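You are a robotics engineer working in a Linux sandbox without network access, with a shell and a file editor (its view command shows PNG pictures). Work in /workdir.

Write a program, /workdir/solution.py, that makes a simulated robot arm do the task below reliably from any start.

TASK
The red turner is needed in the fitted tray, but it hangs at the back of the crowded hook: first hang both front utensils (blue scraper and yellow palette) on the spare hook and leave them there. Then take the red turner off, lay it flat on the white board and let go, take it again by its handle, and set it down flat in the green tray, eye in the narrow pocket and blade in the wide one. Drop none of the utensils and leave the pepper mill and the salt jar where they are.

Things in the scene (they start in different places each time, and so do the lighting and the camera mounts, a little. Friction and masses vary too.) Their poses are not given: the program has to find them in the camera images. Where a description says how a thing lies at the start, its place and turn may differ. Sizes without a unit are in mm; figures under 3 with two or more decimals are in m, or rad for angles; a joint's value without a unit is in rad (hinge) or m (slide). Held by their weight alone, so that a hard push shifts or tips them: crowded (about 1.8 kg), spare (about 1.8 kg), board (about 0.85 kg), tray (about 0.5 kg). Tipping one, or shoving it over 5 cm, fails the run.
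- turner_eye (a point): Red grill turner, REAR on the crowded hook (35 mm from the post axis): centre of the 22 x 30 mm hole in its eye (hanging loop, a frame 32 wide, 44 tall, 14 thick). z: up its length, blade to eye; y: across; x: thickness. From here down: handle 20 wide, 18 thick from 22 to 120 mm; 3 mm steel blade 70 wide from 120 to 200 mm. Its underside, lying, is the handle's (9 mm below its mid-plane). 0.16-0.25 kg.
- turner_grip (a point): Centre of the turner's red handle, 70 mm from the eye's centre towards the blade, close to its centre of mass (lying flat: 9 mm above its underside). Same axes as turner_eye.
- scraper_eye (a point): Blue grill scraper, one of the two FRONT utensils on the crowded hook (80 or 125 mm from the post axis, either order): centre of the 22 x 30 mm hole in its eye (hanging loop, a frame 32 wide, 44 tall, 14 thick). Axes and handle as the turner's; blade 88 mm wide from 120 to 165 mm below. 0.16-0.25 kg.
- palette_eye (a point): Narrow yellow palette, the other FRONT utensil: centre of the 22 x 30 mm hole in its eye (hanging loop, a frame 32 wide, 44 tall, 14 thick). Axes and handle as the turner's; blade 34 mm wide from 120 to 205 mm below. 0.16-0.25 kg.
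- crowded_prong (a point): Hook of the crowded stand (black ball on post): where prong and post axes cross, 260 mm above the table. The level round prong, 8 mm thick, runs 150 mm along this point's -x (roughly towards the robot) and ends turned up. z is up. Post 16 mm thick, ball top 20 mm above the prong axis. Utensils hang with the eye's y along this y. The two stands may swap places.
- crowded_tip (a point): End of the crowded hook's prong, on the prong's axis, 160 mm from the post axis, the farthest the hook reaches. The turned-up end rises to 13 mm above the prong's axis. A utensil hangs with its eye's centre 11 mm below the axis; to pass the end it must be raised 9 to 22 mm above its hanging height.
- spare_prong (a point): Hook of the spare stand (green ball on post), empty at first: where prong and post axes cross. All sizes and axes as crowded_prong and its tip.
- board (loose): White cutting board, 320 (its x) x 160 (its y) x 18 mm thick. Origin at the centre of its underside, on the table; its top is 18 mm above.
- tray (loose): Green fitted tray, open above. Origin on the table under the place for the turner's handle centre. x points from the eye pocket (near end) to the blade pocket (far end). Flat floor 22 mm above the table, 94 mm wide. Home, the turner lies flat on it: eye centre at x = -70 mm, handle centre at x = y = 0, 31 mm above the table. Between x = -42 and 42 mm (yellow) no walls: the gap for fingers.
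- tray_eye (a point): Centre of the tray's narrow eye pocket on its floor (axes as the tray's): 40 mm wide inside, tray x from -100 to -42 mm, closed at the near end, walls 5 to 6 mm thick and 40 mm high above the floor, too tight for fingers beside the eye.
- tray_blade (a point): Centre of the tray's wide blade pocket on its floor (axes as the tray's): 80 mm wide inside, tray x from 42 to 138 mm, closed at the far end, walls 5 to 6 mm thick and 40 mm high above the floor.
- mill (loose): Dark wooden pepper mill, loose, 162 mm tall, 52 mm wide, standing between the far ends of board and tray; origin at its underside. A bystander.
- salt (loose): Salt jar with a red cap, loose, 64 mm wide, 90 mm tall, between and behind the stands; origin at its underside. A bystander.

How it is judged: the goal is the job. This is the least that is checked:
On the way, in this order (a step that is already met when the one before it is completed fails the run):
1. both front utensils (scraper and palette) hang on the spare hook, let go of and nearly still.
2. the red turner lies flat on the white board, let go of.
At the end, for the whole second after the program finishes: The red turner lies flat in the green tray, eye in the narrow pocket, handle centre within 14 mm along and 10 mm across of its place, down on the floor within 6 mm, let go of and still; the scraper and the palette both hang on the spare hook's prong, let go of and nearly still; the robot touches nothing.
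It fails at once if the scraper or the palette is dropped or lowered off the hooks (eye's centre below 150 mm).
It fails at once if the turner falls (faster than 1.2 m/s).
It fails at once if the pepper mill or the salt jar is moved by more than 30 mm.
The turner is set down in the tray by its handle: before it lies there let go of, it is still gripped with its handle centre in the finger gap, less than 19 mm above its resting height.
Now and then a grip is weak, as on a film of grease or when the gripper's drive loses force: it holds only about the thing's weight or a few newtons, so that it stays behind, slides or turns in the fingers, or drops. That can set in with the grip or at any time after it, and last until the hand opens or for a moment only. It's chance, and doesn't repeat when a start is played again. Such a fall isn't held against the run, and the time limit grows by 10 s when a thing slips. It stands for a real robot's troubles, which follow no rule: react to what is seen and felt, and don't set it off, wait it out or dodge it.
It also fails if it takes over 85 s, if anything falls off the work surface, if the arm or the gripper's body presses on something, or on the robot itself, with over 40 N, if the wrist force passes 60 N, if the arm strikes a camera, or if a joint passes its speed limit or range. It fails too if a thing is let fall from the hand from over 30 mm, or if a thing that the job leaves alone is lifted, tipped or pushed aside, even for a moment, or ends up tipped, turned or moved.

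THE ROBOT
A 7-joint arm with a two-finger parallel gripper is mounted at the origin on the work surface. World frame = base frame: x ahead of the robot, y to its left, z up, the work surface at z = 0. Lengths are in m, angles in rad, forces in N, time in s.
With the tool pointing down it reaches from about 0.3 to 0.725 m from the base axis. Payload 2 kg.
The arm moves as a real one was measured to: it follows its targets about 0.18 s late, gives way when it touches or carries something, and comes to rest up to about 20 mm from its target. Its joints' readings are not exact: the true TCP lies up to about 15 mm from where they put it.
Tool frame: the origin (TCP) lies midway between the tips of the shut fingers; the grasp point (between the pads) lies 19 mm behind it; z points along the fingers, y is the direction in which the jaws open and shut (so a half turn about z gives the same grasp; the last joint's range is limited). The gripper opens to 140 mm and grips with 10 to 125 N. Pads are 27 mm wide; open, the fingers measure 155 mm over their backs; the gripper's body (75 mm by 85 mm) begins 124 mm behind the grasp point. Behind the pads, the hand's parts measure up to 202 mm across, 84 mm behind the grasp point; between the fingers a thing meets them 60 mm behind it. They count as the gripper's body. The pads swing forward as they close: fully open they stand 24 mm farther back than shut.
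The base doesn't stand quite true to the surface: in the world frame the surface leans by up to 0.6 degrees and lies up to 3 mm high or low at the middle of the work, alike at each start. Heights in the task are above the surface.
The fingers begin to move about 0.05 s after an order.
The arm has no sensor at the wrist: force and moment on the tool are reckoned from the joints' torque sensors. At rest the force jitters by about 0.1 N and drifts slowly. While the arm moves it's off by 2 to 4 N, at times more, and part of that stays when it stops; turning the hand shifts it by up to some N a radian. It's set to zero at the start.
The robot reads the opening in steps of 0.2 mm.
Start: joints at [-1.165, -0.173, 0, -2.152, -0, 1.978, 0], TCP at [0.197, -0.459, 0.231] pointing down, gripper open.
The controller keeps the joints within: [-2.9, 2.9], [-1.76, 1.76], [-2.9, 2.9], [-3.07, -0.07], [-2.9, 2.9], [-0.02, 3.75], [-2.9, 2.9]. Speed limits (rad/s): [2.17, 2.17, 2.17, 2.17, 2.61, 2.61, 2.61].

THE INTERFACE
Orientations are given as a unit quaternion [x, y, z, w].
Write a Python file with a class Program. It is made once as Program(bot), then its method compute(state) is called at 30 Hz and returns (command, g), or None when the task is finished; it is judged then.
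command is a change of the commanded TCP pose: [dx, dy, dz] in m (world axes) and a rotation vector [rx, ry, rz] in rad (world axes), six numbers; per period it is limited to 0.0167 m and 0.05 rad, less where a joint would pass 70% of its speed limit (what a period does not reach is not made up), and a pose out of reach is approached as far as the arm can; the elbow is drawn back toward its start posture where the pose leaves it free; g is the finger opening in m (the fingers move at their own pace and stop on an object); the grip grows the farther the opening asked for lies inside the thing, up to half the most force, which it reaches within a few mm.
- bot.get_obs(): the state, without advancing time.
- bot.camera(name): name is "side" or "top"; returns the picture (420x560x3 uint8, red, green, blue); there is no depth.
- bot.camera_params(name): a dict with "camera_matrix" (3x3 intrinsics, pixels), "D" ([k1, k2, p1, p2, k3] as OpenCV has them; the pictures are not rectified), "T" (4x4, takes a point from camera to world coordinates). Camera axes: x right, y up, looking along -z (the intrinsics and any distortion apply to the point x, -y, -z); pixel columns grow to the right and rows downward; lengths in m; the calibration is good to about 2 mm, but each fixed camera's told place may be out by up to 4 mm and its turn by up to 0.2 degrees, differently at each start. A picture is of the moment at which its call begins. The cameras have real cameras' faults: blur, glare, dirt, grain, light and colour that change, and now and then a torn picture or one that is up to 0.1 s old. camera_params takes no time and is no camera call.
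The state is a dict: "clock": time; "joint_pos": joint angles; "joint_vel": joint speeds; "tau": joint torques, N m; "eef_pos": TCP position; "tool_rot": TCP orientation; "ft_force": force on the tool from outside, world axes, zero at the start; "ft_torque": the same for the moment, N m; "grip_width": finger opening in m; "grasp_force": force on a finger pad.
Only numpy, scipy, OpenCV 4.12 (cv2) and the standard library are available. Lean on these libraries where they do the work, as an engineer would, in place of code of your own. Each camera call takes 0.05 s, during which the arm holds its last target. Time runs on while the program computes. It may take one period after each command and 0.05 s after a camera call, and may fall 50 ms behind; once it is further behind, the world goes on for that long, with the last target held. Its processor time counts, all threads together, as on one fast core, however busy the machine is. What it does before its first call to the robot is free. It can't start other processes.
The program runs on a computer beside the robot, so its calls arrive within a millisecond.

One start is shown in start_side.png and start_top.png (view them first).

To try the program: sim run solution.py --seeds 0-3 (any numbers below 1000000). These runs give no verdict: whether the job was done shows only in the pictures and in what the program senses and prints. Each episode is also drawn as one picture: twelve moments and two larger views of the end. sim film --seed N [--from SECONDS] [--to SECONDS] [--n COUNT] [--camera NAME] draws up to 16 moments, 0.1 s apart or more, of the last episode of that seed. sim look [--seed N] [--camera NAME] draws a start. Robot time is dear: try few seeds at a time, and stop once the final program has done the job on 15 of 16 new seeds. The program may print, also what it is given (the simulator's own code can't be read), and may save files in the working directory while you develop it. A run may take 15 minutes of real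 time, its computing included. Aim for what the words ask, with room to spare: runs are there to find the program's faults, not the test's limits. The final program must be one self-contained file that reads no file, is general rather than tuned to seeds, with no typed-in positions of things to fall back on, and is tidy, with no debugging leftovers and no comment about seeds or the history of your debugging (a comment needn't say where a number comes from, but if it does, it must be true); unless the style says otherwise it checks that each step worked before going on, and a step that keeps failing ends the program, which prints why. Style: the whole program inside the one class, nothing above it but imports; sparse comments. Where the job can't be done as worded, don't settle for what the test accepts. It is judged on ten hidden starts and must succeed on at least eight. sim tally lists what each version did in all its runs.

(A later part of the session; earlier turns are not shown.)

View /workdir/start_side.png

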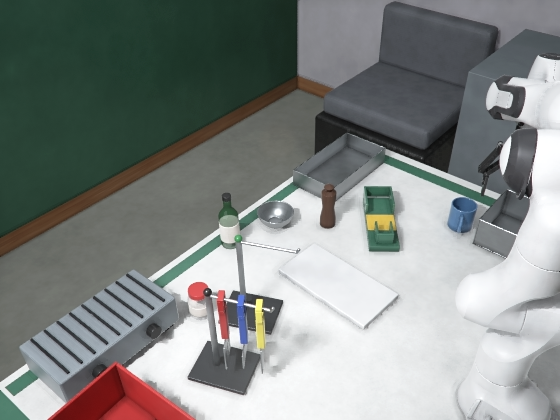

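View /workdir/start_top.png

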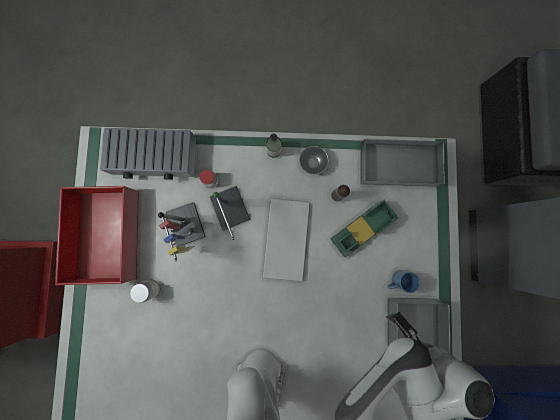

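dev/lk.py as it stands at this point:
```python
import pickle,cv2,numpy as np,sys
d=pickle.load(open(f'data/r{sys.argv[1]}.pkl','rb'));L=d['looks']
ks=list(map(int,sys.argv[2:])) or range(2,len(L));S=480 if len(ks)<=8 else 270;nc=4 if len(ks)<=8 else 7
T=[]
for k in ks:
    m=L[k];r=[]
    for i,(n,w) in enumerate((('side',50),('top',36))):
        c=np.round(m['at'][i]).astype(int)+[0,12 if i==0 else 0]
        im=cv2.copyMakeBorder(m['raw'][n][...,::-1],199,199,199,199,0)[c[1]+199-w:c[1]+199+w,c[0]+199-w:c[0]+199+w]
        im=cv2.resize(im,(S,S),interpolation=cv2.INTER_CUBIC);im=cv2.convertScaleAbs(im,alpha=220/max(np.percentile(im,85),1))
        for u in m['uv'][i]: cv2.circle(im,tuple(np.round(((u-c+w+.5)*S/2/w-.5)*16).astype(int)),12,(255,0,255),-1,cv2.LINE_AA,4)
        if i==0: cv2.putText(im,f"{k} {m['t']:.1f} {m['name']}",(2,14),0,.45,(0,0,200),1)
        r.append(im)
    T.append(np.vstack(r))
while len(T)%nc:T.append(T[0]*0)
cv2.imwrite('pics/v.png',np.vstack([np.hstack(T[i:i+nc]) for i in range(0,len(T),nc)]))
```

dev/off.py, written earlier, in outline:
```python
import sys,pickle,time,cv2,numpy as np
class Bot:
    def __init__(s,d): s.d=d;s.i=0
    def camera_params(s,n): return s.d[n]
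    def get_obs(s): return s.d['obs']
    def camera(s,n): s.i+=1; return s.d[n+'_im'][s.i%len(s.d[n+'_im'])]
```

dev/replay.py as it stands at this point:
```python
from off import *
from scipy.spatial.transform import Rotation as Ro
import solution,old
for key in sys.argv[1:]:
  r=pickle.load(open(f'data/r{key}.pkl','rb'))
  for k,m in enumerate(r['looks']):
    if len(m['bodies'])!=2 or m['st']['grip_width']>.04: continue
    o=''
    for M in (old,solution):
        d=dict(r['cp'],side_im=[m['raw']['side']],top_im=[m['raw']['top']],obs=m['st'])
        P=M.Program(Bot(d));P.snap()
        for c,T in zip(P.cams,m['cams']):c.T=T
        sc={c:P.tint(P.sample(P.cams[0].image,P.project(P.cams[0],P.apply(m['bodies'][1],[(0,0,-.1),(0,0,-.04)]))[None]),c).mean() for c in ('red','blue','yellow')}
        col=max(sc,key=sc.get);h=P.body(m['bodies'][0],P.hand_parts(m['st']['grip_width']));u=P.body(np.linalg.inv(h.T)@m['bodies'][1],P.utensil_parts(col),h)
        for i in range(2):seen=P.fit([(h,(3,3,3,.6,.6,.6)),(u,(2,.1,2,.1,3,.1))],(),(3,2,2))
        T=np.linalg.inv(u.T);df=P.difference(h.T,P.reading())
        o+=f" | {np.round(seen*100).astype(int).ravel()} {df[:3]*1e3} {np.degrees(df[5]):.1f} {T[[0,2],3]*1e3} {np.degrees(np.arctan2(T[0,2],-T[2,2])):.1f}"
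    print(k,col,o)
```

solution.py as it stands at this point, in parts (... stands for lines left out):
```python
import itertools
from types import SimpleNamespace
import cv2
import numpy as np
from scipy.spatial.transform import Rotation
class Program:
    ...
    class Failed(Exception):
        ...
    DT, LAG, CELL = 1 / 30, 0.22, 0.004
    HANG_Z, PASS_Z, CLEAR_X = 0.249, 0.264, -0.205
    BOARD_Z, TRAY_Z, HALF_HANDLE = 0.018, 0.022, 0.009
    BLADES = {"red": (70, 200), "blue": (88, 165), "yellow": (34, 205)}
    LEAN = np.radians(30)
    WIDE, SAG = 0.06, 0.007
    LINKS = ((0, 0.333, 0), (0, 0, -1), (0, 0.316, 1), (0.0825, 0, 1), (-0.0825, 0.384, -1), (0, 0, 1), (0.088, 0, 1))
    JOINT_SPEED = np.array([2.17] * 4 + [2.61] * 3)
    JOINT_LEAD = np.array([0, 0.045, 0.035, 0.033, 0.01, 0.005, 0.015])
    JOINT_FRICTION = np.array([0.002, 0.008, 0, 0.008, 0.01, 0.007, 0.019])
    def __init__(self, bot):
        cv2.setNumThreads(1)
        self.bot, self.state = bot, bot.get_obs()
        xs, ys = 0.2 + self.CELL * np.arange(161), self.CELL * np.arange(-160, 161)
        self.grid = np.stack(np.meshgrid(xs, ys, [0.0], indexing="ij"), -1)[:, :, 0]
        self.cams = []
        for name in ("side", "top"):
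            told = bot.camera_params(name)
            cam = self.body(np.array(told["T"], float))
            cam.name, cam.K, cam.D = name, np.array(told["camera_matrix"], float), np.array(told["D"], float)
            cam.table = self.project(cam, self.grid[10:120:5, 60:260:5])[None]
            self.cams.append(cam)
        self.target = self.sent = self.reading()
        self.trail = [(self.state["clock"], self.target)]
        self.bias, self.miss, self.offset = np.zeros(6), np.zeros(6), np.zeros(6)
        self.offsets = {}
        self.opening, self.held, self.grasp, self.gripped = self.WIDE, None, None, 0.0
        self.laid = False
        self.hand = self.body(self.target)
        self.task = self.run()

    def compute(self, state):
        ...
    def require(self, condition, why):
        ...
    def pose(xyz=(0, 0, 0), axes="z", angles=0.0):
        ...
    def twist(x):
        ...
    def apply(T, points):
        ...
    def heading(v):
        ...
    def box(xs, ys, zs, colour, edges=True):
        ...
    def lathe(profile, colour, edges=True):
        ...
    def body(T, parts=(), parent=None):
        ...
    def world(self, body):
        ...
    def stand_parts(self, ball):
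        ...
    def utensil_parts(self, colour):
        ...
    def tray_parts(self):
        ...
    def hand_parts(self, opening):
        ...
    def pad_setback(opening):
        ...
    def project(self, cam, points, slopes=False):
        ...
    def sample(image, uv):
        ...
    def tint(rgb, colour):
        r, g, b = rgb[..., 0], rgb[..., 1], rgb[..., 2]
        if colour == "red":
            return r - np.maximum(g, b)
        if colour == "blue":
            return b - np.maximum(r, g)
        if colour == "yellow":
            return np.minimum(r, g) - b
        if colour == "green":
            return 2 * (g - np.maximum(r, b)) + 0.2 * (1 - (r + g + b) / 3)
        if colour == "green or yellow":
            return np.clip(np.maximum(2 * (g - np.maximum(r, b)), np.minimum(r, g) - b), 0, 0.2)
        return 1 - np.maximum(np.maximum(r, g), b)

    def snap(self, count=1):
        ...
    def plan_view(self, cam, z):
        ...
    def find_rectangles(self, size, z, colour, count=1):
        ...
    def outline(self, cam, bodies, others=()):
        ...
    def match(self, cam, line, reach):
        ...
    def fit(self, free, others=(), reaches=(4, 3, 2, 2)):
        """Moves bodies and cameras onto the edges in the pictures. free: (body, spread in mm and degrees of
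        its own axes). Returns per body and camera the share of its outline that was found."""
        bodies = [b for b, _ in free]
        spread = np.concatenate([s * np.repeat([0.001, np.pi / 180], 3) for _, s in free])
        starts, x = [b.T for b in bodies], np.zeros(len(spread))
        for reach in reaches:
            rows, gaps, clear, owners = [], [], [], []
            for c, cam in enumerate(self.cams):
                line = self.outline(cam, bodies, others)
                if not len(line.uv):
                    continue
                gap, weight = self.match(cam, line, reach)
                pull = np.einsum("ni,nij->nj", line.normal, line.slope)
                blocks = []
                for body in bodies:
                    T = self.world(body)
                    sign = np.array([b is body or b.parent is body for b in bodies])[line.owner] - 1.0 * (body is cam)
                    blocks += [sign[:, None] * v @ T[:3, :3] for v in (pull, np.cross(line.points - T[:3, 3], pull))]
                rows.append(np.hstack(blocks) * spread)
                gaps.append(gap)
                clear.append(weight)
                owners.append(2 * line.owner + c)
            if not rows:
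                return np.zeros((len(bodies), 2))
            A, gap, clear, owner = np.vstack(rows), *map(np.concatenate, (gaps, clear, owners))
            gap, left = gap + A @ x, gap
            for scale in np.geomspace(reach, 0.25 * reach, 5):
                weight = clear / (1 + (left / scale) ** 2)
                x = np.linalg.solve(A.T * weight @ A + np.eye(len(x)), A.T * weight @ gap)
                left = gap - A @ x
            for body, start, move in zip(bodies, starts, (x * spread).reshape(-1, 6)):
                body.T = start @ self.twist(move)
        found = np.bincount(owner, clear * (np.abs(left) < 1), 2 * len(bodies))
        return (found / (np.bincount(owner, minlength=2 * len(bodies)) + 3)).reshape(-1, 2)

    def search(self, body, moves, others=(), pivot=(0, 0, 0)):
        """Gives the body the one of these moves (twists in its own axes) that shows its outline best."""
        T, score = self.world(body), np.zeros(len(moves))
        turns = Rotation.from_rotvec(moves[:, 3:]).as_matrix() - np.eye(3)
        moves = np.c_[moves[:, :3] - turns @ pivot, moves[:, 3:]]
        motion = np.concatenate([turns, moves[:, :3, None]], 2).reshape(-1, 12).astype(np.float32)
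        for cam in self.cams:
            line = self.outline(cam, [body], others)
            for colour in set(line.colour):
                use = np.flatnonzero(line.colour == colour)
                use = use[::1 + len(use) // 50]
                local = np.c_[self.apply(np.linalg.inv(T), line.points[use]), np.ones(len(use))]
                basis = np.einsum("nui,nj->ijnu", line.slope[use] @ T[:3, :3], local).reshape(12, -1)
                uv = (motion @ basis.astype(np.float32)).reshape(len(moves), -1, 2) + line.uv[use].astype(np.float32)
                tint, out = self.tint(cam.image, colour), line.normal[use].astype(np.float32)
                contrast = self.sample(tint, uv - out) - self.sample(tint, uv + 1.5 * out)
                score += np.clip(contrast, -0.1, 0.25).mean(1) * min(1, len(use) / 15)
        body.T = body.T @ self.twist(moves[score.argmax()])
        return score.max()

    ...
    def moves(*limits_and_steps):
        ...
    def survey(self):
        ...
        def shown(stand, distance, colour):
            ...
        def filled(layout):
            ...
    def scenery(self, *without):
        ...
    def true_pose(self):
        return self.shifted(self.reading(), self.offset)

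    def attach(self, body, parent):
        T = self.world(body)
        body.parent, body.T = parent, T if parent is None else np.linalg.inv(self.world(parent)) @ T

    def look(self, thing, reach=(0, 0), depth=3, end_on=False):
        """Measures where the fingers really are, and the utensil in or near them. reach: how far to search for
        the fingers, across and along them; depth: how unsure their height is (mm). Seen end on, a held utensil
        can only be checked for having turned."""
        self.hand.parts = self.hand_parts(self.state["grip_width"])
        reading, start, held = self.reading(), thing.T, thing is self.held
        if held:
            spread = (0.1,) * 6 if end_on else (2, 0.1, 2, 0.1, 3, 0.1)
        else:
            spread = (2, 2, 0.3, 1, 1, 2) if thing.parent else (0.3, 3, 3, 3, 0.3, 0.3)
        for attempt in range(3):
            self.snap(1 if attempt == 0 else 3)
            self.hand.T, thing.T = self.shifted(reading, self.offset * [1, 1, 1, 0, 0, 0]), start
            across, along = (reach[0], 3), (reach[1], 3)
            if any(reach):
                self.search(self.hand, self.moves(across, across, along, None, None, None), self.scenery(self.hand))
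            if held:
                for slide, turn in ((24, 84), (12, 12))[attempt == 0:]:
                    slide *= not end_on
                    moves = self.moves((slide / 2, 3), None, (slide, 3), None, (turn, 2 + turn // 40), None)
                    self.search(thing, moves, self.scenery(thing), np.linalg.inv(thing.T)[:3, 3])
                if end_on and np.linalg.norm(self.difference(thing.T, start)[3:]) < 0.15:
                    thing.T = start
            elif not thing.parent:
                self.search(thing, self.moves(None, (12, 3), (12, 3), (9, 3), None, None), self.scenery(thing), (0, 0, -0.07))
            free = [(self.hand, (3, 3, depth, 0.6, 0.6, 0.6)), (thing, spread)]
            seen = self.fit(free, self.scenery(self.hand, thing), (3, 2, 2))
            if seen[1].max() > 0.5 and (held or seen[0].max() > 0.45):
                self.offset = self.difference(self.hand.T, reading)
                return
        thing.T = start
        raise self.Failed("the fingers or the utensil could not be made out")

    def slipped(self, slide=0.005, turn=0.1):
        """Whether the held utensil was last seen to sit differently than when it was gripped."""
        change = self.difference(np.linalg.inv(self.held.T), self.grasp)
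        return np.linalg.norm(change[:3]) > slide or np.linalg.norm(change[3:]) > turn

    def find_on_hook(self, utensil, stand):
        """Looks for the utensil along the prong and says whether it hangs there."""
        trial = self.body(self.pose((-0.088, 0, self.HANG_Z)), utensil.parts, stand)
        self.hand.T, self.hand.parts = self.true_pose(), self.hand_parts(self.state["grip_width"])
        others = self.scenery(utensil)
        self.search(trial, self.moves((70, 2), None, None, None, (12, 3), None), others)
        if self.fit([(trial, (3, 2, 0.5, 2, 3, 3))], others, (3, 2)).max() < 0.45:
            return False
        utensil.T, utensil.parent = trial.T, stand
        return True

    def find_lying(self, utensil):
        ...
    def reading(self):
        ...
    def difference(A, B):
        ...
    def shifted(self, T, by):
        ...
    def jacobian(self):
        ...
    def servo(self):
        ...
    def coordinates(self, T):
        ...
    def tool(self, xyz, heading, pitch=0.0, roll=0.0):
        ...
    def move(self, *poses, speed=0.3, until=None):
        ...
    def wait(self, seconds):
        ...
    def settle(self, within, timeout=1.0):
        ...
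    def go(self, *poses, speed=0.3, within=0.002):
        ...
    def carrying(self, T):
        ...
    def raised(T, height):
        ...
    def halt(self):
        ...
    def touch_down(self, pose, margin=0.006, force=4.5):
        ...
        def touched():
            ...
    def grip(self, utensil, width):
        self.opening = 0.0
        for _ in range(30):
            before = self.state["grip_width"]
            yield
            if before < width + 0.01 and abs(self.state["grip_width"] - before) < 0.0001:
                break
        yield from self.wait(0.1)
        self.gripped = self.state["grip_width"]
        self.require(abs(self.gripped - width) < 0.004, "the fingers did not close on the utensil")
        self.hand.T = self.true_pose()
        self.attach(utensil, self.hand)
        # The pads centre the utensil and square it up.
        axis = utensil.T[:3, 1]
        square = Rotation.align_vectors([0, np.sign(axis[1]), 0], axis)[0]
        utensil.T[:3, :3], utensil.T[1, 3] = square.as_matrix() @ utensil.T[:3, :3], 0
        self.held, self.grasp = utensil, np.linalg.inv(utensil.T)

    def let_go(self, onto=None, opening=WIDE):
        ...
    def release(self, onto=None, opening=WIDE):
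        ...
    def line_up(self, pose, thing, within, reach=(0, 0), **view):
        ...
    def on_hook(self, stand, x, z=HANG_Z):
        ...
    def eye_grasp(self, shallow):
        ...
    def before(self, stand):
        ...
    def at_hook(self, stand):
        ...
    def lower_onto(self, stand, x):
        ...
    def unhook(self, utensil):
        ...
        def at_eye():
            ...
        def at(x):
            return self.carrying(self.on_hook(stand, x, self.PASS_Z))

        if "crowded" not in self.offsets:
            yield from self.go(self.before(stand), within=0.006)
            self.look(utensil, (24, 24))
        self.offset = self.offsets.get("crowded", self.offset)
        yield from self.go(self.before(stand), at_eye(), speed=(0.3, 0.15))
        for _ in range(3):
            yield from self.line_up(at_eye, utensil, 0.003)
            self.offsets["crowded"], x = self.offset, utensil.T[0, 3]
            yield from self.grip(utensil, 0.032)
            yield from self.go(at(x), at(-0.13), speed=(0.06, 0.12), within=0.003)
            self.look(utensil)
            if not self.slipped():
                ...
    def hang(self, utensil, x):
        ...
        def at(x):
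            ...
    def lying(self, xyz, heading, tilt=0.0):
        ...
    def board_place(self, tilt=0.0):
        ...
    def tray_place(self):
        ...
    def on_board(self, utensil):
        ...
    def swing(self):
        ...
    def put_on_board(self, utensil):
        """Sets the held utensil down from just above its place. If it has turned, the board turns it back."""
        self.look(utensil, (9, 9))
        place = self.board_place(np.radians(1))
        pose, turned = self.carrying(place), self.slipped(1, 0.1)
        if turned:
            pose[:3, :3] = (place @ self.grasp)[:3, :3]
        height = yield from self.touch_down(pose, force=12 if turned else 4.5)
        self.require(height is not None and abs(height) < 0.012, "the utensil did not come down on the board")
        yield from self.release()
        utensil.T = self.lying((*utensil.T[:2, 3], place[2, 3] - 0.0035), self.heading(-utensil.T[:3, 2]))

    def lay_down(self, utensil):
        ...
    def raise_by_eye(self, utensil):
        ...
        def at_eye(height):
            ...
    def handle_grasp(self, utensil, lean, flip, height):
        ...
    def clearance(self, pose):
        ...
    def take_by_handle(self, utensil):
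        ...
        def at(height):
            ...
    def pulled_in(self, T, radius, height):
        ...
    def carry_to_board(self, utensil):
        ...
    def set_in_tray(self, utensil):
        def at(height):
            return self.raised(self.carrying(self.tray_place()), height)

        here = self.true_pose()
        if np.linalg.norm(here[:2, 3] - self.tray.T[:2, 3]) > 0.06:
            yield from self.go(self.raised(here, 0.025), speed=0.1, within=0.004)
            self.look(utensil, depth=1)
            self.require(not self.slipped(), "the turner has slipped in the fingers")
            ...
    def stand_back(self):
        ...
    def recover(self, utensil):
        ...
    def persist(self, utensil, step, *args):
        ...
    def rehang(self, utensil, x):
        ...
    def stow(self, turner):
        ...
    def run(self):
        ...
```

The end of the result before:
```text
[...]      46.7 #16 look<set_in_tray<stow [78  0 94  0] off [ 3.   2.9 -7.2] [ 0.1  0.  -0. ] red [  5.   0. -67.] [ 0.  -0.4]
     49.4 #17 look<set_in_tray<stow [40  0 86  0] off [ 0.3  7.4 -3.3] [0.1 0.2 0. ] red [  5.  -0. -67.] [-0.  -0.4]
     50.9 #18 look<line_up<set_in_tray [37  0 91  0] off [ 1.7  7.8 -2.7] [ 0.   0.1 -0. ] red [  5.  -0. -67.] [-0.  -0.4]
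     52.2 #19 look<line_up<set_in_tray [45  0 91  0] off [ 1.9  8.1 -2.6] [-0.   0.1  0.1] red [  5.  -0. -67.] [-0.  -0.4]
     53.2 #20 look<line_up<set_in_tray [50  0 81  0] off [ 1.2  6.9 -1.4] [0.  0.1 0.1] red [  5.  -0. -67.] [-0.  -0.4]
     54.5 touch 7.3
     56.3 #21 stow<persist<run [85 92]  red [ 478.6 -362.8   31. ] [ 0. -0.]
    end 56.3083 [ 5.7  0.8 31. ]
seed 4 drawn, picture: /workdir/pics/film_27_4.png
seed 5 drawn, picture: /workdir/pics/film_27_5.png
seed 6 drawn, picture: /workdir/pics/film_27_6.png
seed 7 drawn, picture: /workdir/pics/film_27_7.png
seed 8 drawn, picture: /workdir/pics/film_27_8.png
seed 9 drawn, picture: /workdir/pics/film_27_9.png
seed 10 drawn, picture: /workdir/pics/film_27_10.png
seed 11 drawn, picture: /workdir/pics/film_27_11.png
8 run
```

```bash
cd /workdir; python3 dev/lk.py 1.2203 2 5 7 12; cp pics/v.png pics/v1.png; python3 dev/lk.py 1.2320 5 10 8 20; python3 -c "
import cv2,numpy as np;cv2.imwrite('pics/v.png',np.vstack([cv2.imread('pics/v1.png'),cv2.imread('pics/v.png')]))"; python3 dev/pl.py 1.2287 46 62 >/dev/null
```

View /workdir/pics/v.png

View /workdir/pics/p.png

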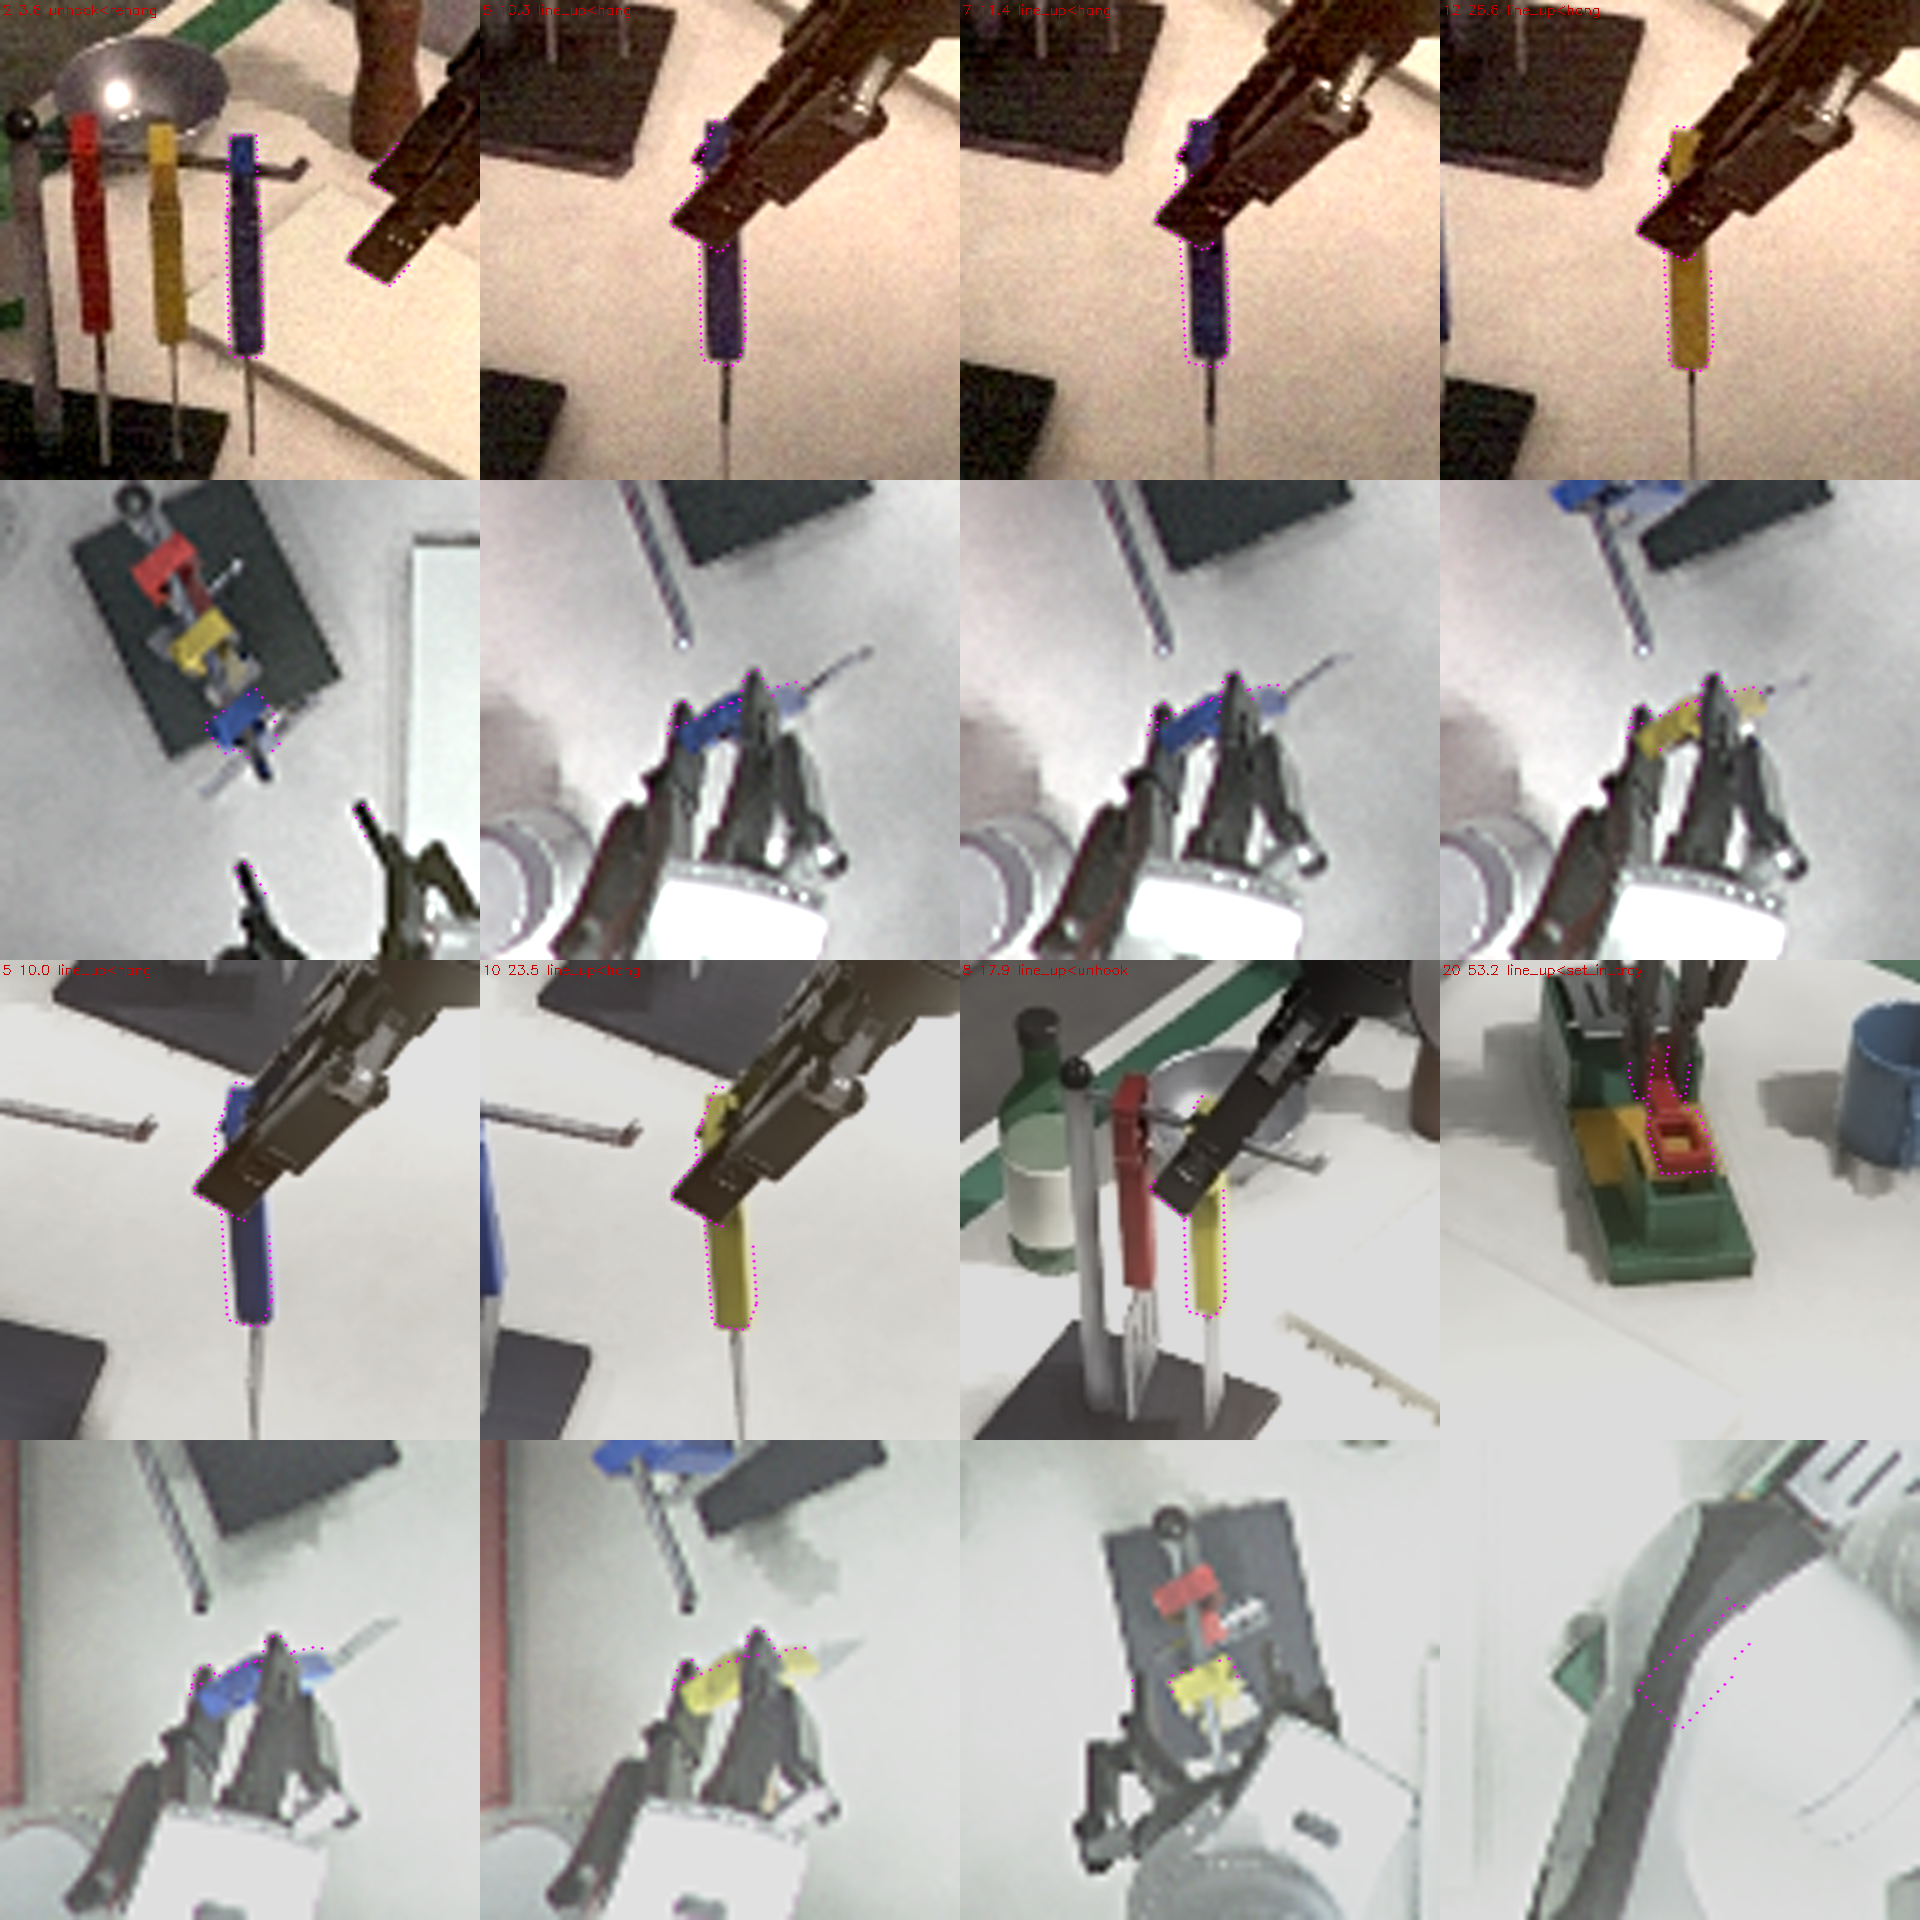

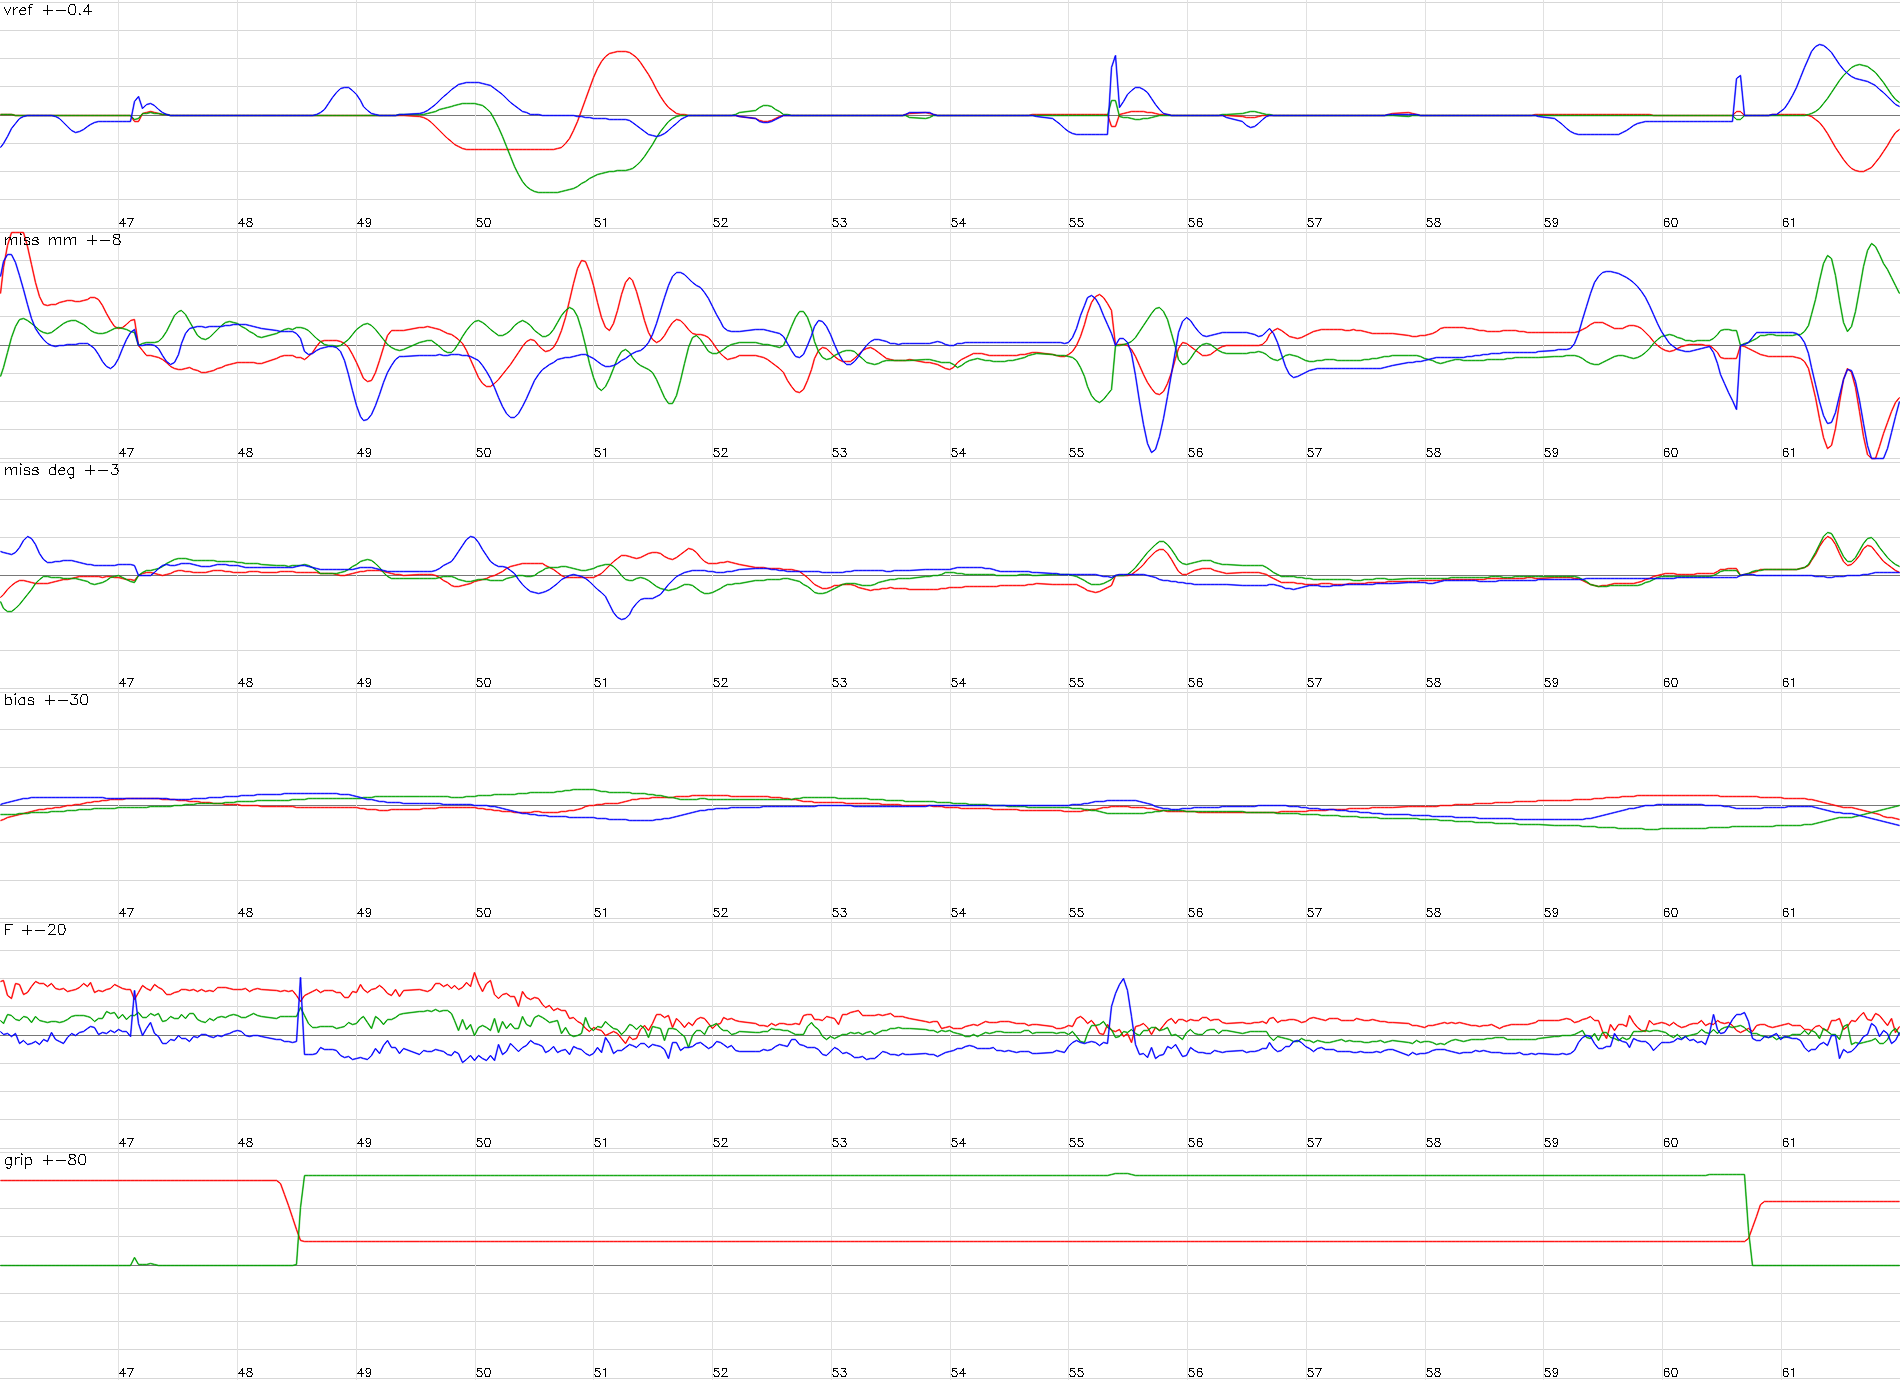

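```bash
cd /workdir; cp solution.py dev/old.py; python3 - <<'E'
s=open('solution.py').read()
def rep(a,b,n=1):
    global s
    assert s.count(a)>=1,a
    s=s.replace(a,b)
def between(a,b,new):
    global s
    i=s.index(a);j=s.index(b,i) if b else len(s);s=s[:i]+new+s[j:]
rep("np.zeros(len(spread))\n","np.zeros(len(spread) + 2 * len(bodies))\n")
rep('''                rows.append(np.hstack(blocks) * spread)
''','''                # Glare and blur shrink a thing's outline all round; that is fitted too.
                shrink = 0.4 * np.eye(2 * len(bodies))[2 * line.owner + c]
                rows.append(np.c_[np.hstack(blocks) * spread, shrink])
''')
rep("weight = clear / (1 + (left / scale) ** 2)","weight = 4 * clear / (1 + (left / scale) ** 2)")
rep("np.geomspace(reach, 0.25 * reach, 5)","np.geomspace(reach, 0.3 * reach, 5)")
rep("(x * spread).reshape(-1, 6)","(x[:len(spread)] * spread).reshape(-1, 6)")
rep("(3, 3, depth, 0.6, 0.6, 0.6)","(3, 3, depth, 0.4, 0.4, 0.4)")
rep('''        """Gives the body the one of these moves (twists in its own axes) that shows its outline best."""
        T, score = self.world(body), np.zeros(len(moves))
''','''        """Gives the body the one of these moves (twists in its own axes) that shows it best, small ones preferred."""
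        T, score = self.world(body), -0.01 * np.linalg.norm(moves / (np.abs(moves).max(0) + 1e-9), axis=1)
        carried = [b for b in others if b.parent is body]
        others = [b for b in others if b.parent is not body]
''')
rep("line = self.outline(cam, [body], others)","line = self.outline(cam, [body, *carried], others)")
rep("        return score.max()\n","")
between("    def look(self","    def find_on_hook",'''    def look(self, thing, reach=(0, 0), depth=3, end_on=False):
        """Measures where the fingers really are, and the utensil in or near them. reach: how far to search for
        the fingers, across and along them; depth: how unsure their height is (mm). Seen end on, a held utensil
        is taken to sit as it did."""
        self.hand.parts = self.hand_parts(self.state["grip_width"])
        reading, start, held = self.reading(), thing.T, thing is self.held
        if held:
            spread = (0.1,) * 6 if end_on else (1.5, 0.1, 1.5, 0.1, 2, 0.1)
        else:
            spread = (2, 2, 0.2, 1, 1, 2) if thing.parent else (0.2, 3, 3, 3, 0.2, 0.2)
        across, along = (reach[0], 3), (reach[1], 3)
        for attempt in range(3):
            self.snap(1 if attempt == 0 else 3)
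            self.hand.T, thing.T = self.shifted(reading, self.offset * [1, 1, 1, 0, 0, 0]), start
            if any(reach):
                self.search(self.hand, self.moves(across, across, along, None, None, None), self.scenery(self.hand))
            if held and attempt:
                self.search_in_hand(24, 84)
            if held and not end_on:
                self.search_in_hand(12, 12)
            if not thing.parent:
                self.search(thing, self.moves(None, (12, 3), (12, 3), (9, 3), None, None), self.scenery(thing), (0, 0, -0.07))
            free = [(self.hand, (3, 3, depth, 0.4, 0.4, 0.4)), (thing, spread)]
            seen = self.fit(free, self.scenery(self.hand, thing), (3, 2, 2))
            if (seen[1, 0] > 0.5 or attempt and seen[1].max() > 0.45) and (held or seen[0].max() > 0.45):
                self.offset = self.difference(self.hand.T, reading)
                return
        thing.T = start
        raise self.Failed("the fingers or the utensil could not be made out")

    def search_in_hand(self, slide, turn):
        step = 2 + slide // 24
        moves = self.moves((slide / 2, step), None, (slide, step), None, (turn, 2 + turn // 40), None)
        self.search(self.held, moves, self.scenery(self.held), np.linalg.inv(self.held.T)[:3, 3])

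    def slip(self):
        """How far the held utensil was last seen to have slid and turned since it was gripped."""
        change = self.difference(np.linalg.inv(self.held.T), self.grasp)
        return np.linalg.norm(change[:3]), np.linalg.norm(change[3:])

    def firmly_held(self):
        slide, turn = self.slip()
        return slide < 0.005 and turn < 0.1 and self.state["grasp_force"] > 0.85 * self.squeeze

''')
rep('''            return b - np.maximum(r, g)
''','''            return 1.6 * (b - np.maximum(r, g))
''')
rep("if not self.slipped():","if self.firmly_held():")
rep("self.slipped(1, 0.1)","self.slip()[1] > 0.1")
rep('self.require(not self.slipped(), "the turner has slipped in the fingers")','self.require(self.firmly_held(), "the turner is slipping in the fingers")')
rep('self.gripped = self.state["grip_width"]','self.gripped, self.squeeze = self.state["grip_width"], max(self.squeeze, self.state["grasp_force"])')
rep("        self.laid = False","        self.squeeze, self.laid = 0.0, False")
open('solution.py','w').write(s)
E
cat > dev/replay.py <<'E'
from off import *
import solution,old,glob
res={0:[],1:[]}
for f in sorted(glob.glob('data/r1*.pkl')):
  r=pickle.load(open(f,'rb'));L=r['looks'];o=['','']
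  for j,M in enumerate((old,solution)):
    d=dict(r['cp'],side_im=[L[1]['raw']['side']],top_im=[L[1]['raw']['top']],obs=L[0]['st'])
    P=M.Program(Bot(d));P.survey();U=dict(P.utensils);n=0
    for k,m in enumerate(L):
        if not ('hang' in m['name'] or 'unhook' in m['name']) or len(m['bodies'])!=2 or m['st']['grip_width']>.04: continue
        n+=m['name'].startswith('unhook') and m['t']!=L[k-1]['t'];col=P.order[min(n,3)-1]
        d['side_im']=[m['raw']['side']];d['top_im']=[m['raw']['top']];P.state=m['st'];u=U[col];P.utensils={col:u}
        P.held=u;u.parent=P.hand;g=P.eye_grasp(col=='red');u.T=np.linalg.inv(g);P.offset=P.difference(m['bodies'][0],P.reading())
        try:P.look(u)
        except Exception as e:o[j]+=' FAIL';continue
        e=(np.linalg.inv(u.T)-g)[[0,2],3]*1e3;res[j].append(e);o[j]+=f' {col[0]}({e[0]:.1f},{e[1]:.1f})'
  print(f,o[0]);print(f,o[1])
for j in res:print(np.mean(res[j],0),np.std(res[j],0),np.percentile(np.abs(res[j]),90,axis=0))
E
python3 dev/replay.py
```

```text
data/r1.1915.pkl  y(-0.9,-3.1) y(-0.6,0.2) y(-0.4,-1.7) b(-0.1,-0.8) b(0.7,-2.2) b(0.3,-0.2) r(-0.2,-2.6)
data/r1.1915.pkl  y(-2.1,-1.8) y(-1.1,0.2) y(-1.1,-0.0) b(0.0,-2.4) b(-0.3,-1.9) b(-0.6,-1.3) r(-0.5,-2.3)
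data/r1.1917.pkl  FAIL FAIL FAIL FAIL FAIL r(0.7,1.7)
data/r1.1917.pkl  FAIL FAIL FAIL FAIL FAIL r(0.9,0.8)
data/r1.2034.pkl  b(-0.3,-2.3) b(-1.4,-1.0) y(-0.1,-0.7) y(1.9,-5.7) y(0.0,-2.9) r(-0.8,2.0)
data/r1.2034.pkl  b(-1.1,0.4) b(-2.6,-5.7) y(0.3,-0.7) y(-0.6,-3.8) y(-1.1,-2.9) r(-1.3,1.1)
data/r1.2058.pkl  b(0.3,-0.1) b(0.0,1.6) b(-0.0,1.6) y(-0.4,-0.1) y(-0.6,1.6) r(0.6,1.4)
data/r1.2058.pkl  b(0.3,-0.3) b(0.1,0.1) b(0.4,-0.4) y(-0.6,-0.4) y(-0.8,-0.5) r(0.3,0.1)
data/r1.2103.pkl  y(-0.1,-0.9) y(0.3,-2.6) y(-0.2,-2.9) b(-0.2,-4.8) b(-0.7,0.1) r(-0.3,-0.4)
data/r1.2103.pkl  y(0.0,-1.4) y(0.1,-1.4) y(-0.2,-1.2) b(-1.6,-0.3) b(-2.4,2.1) r(-0.1,-0.2)
data/r1.2111.pkl  y(0.6,-0.3) y(1.9,-2.7) y(0.3,-2.6) b(0.3,0.4) b(0.4,-0.3) r(2.2,0.2)
data/r1.2111.pkl  y(0.3,0.2) y(0.9,-0.4) y(0.6,-1.3) b(-0.1,0.5) b(0.9,-0.6) r(1.0,0.3)
data/r1.2148.pkl  b(-0.2,-0.7) b(0.1,-2.8) b(-0.1,-2.7) y(0.3,-0.3) y(0.4,-0.5) r(0.8,1.3)
data/r1.2148.pkl  b(-1.8,1.3) b(-0.0,-1.8) b(-0.3,-1.7) y(0.2,0.5) y(0.9,-2.0) r(0.6,-0.1)
data/r1.2203.pkl  b(-0.9,5.2) b(-0.0,-3.0) b(-0.6,-3.5) b(-0.5,5.8) b(-0.6,-0.2) y(-0.4,1.9) y(-0.3,-0.6) y(0.4,-0.2) r(0.2,-0.6)
data/r1.2203.pkl  b(-0.6,0.7) b(0.6,-3.2) b(-0.5,-3.0) b(-0.3,-1.8) b(-0.4,-0.7) y(-1.4,2.8) y(-0.2,-1.5) y(1.1,-0.1) r(0.1,-1.1)
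data/r1.2272.pkl  b(-0.9,-0.5) b(0.1,-5.1) b(0.3,-2.9) y(0.6,2.2) y(2.7,-2.9) y(2.4,-3.0) r(1.3,-0.7)
data/r1.2272.pkl  b(-1.9,0.2) b(-1.0,-2.6) b(0.3,-1.8) y(0.7,-0.1) y(2.2,-1.3) y(1.1,-0.4) r(1.7,-1.7)
data/r1.2287.pkl  y(-0.6,-0.8) y(-1.5,-0.9) y(-1.0,-2.9) b(-0.5,-0.2) b(-0.4,-2.9) b(-0.6,-3.0) r(1.3,-0.4)
data/r1.2287.pkl  y(-0.6,-1.3) y(-1.9,-1.7) y(-2.2,-1.2) b(-1.4,0.2) b(-1.3,-1.5) b(-1.2,-1.6) r(0.5,-0.7)
data/r1.2291.pkl  b(-0.3,-0.5) b(-0.1,-0.7) b(-0.0,-2.9) y(-0.1,1.9) y(-0.2,-0.2) r(0.7,-0.5)
data/r1.2291.pkl  b(-0.3,-0.7) b(0.2,-1.1) b(0.4,-2.1) y(0.2,-0.0) y(0.3,0.4) r(0.7,-1.0)
data/r1.2320.pkl  b(-0.1,-0.6) b(-1.0,-2.8) b(-0.6,-0.5) FAIL y(0.6,-3.3) r(0.2,-2.3)
data/r1.2320.pkl  b(-0.1,-0.9) b(-0.8,-3.3) b(-0.3,-3.0) y(-0.9,-0.2) y(-0.6,-1.5) r(0.4,-0.5)
[ 0.05 -0.94] [0.8  2.06] [1.31 3.07]
[-0.27 -0.91] [0.96 1.35] [1.76 2.73]
```

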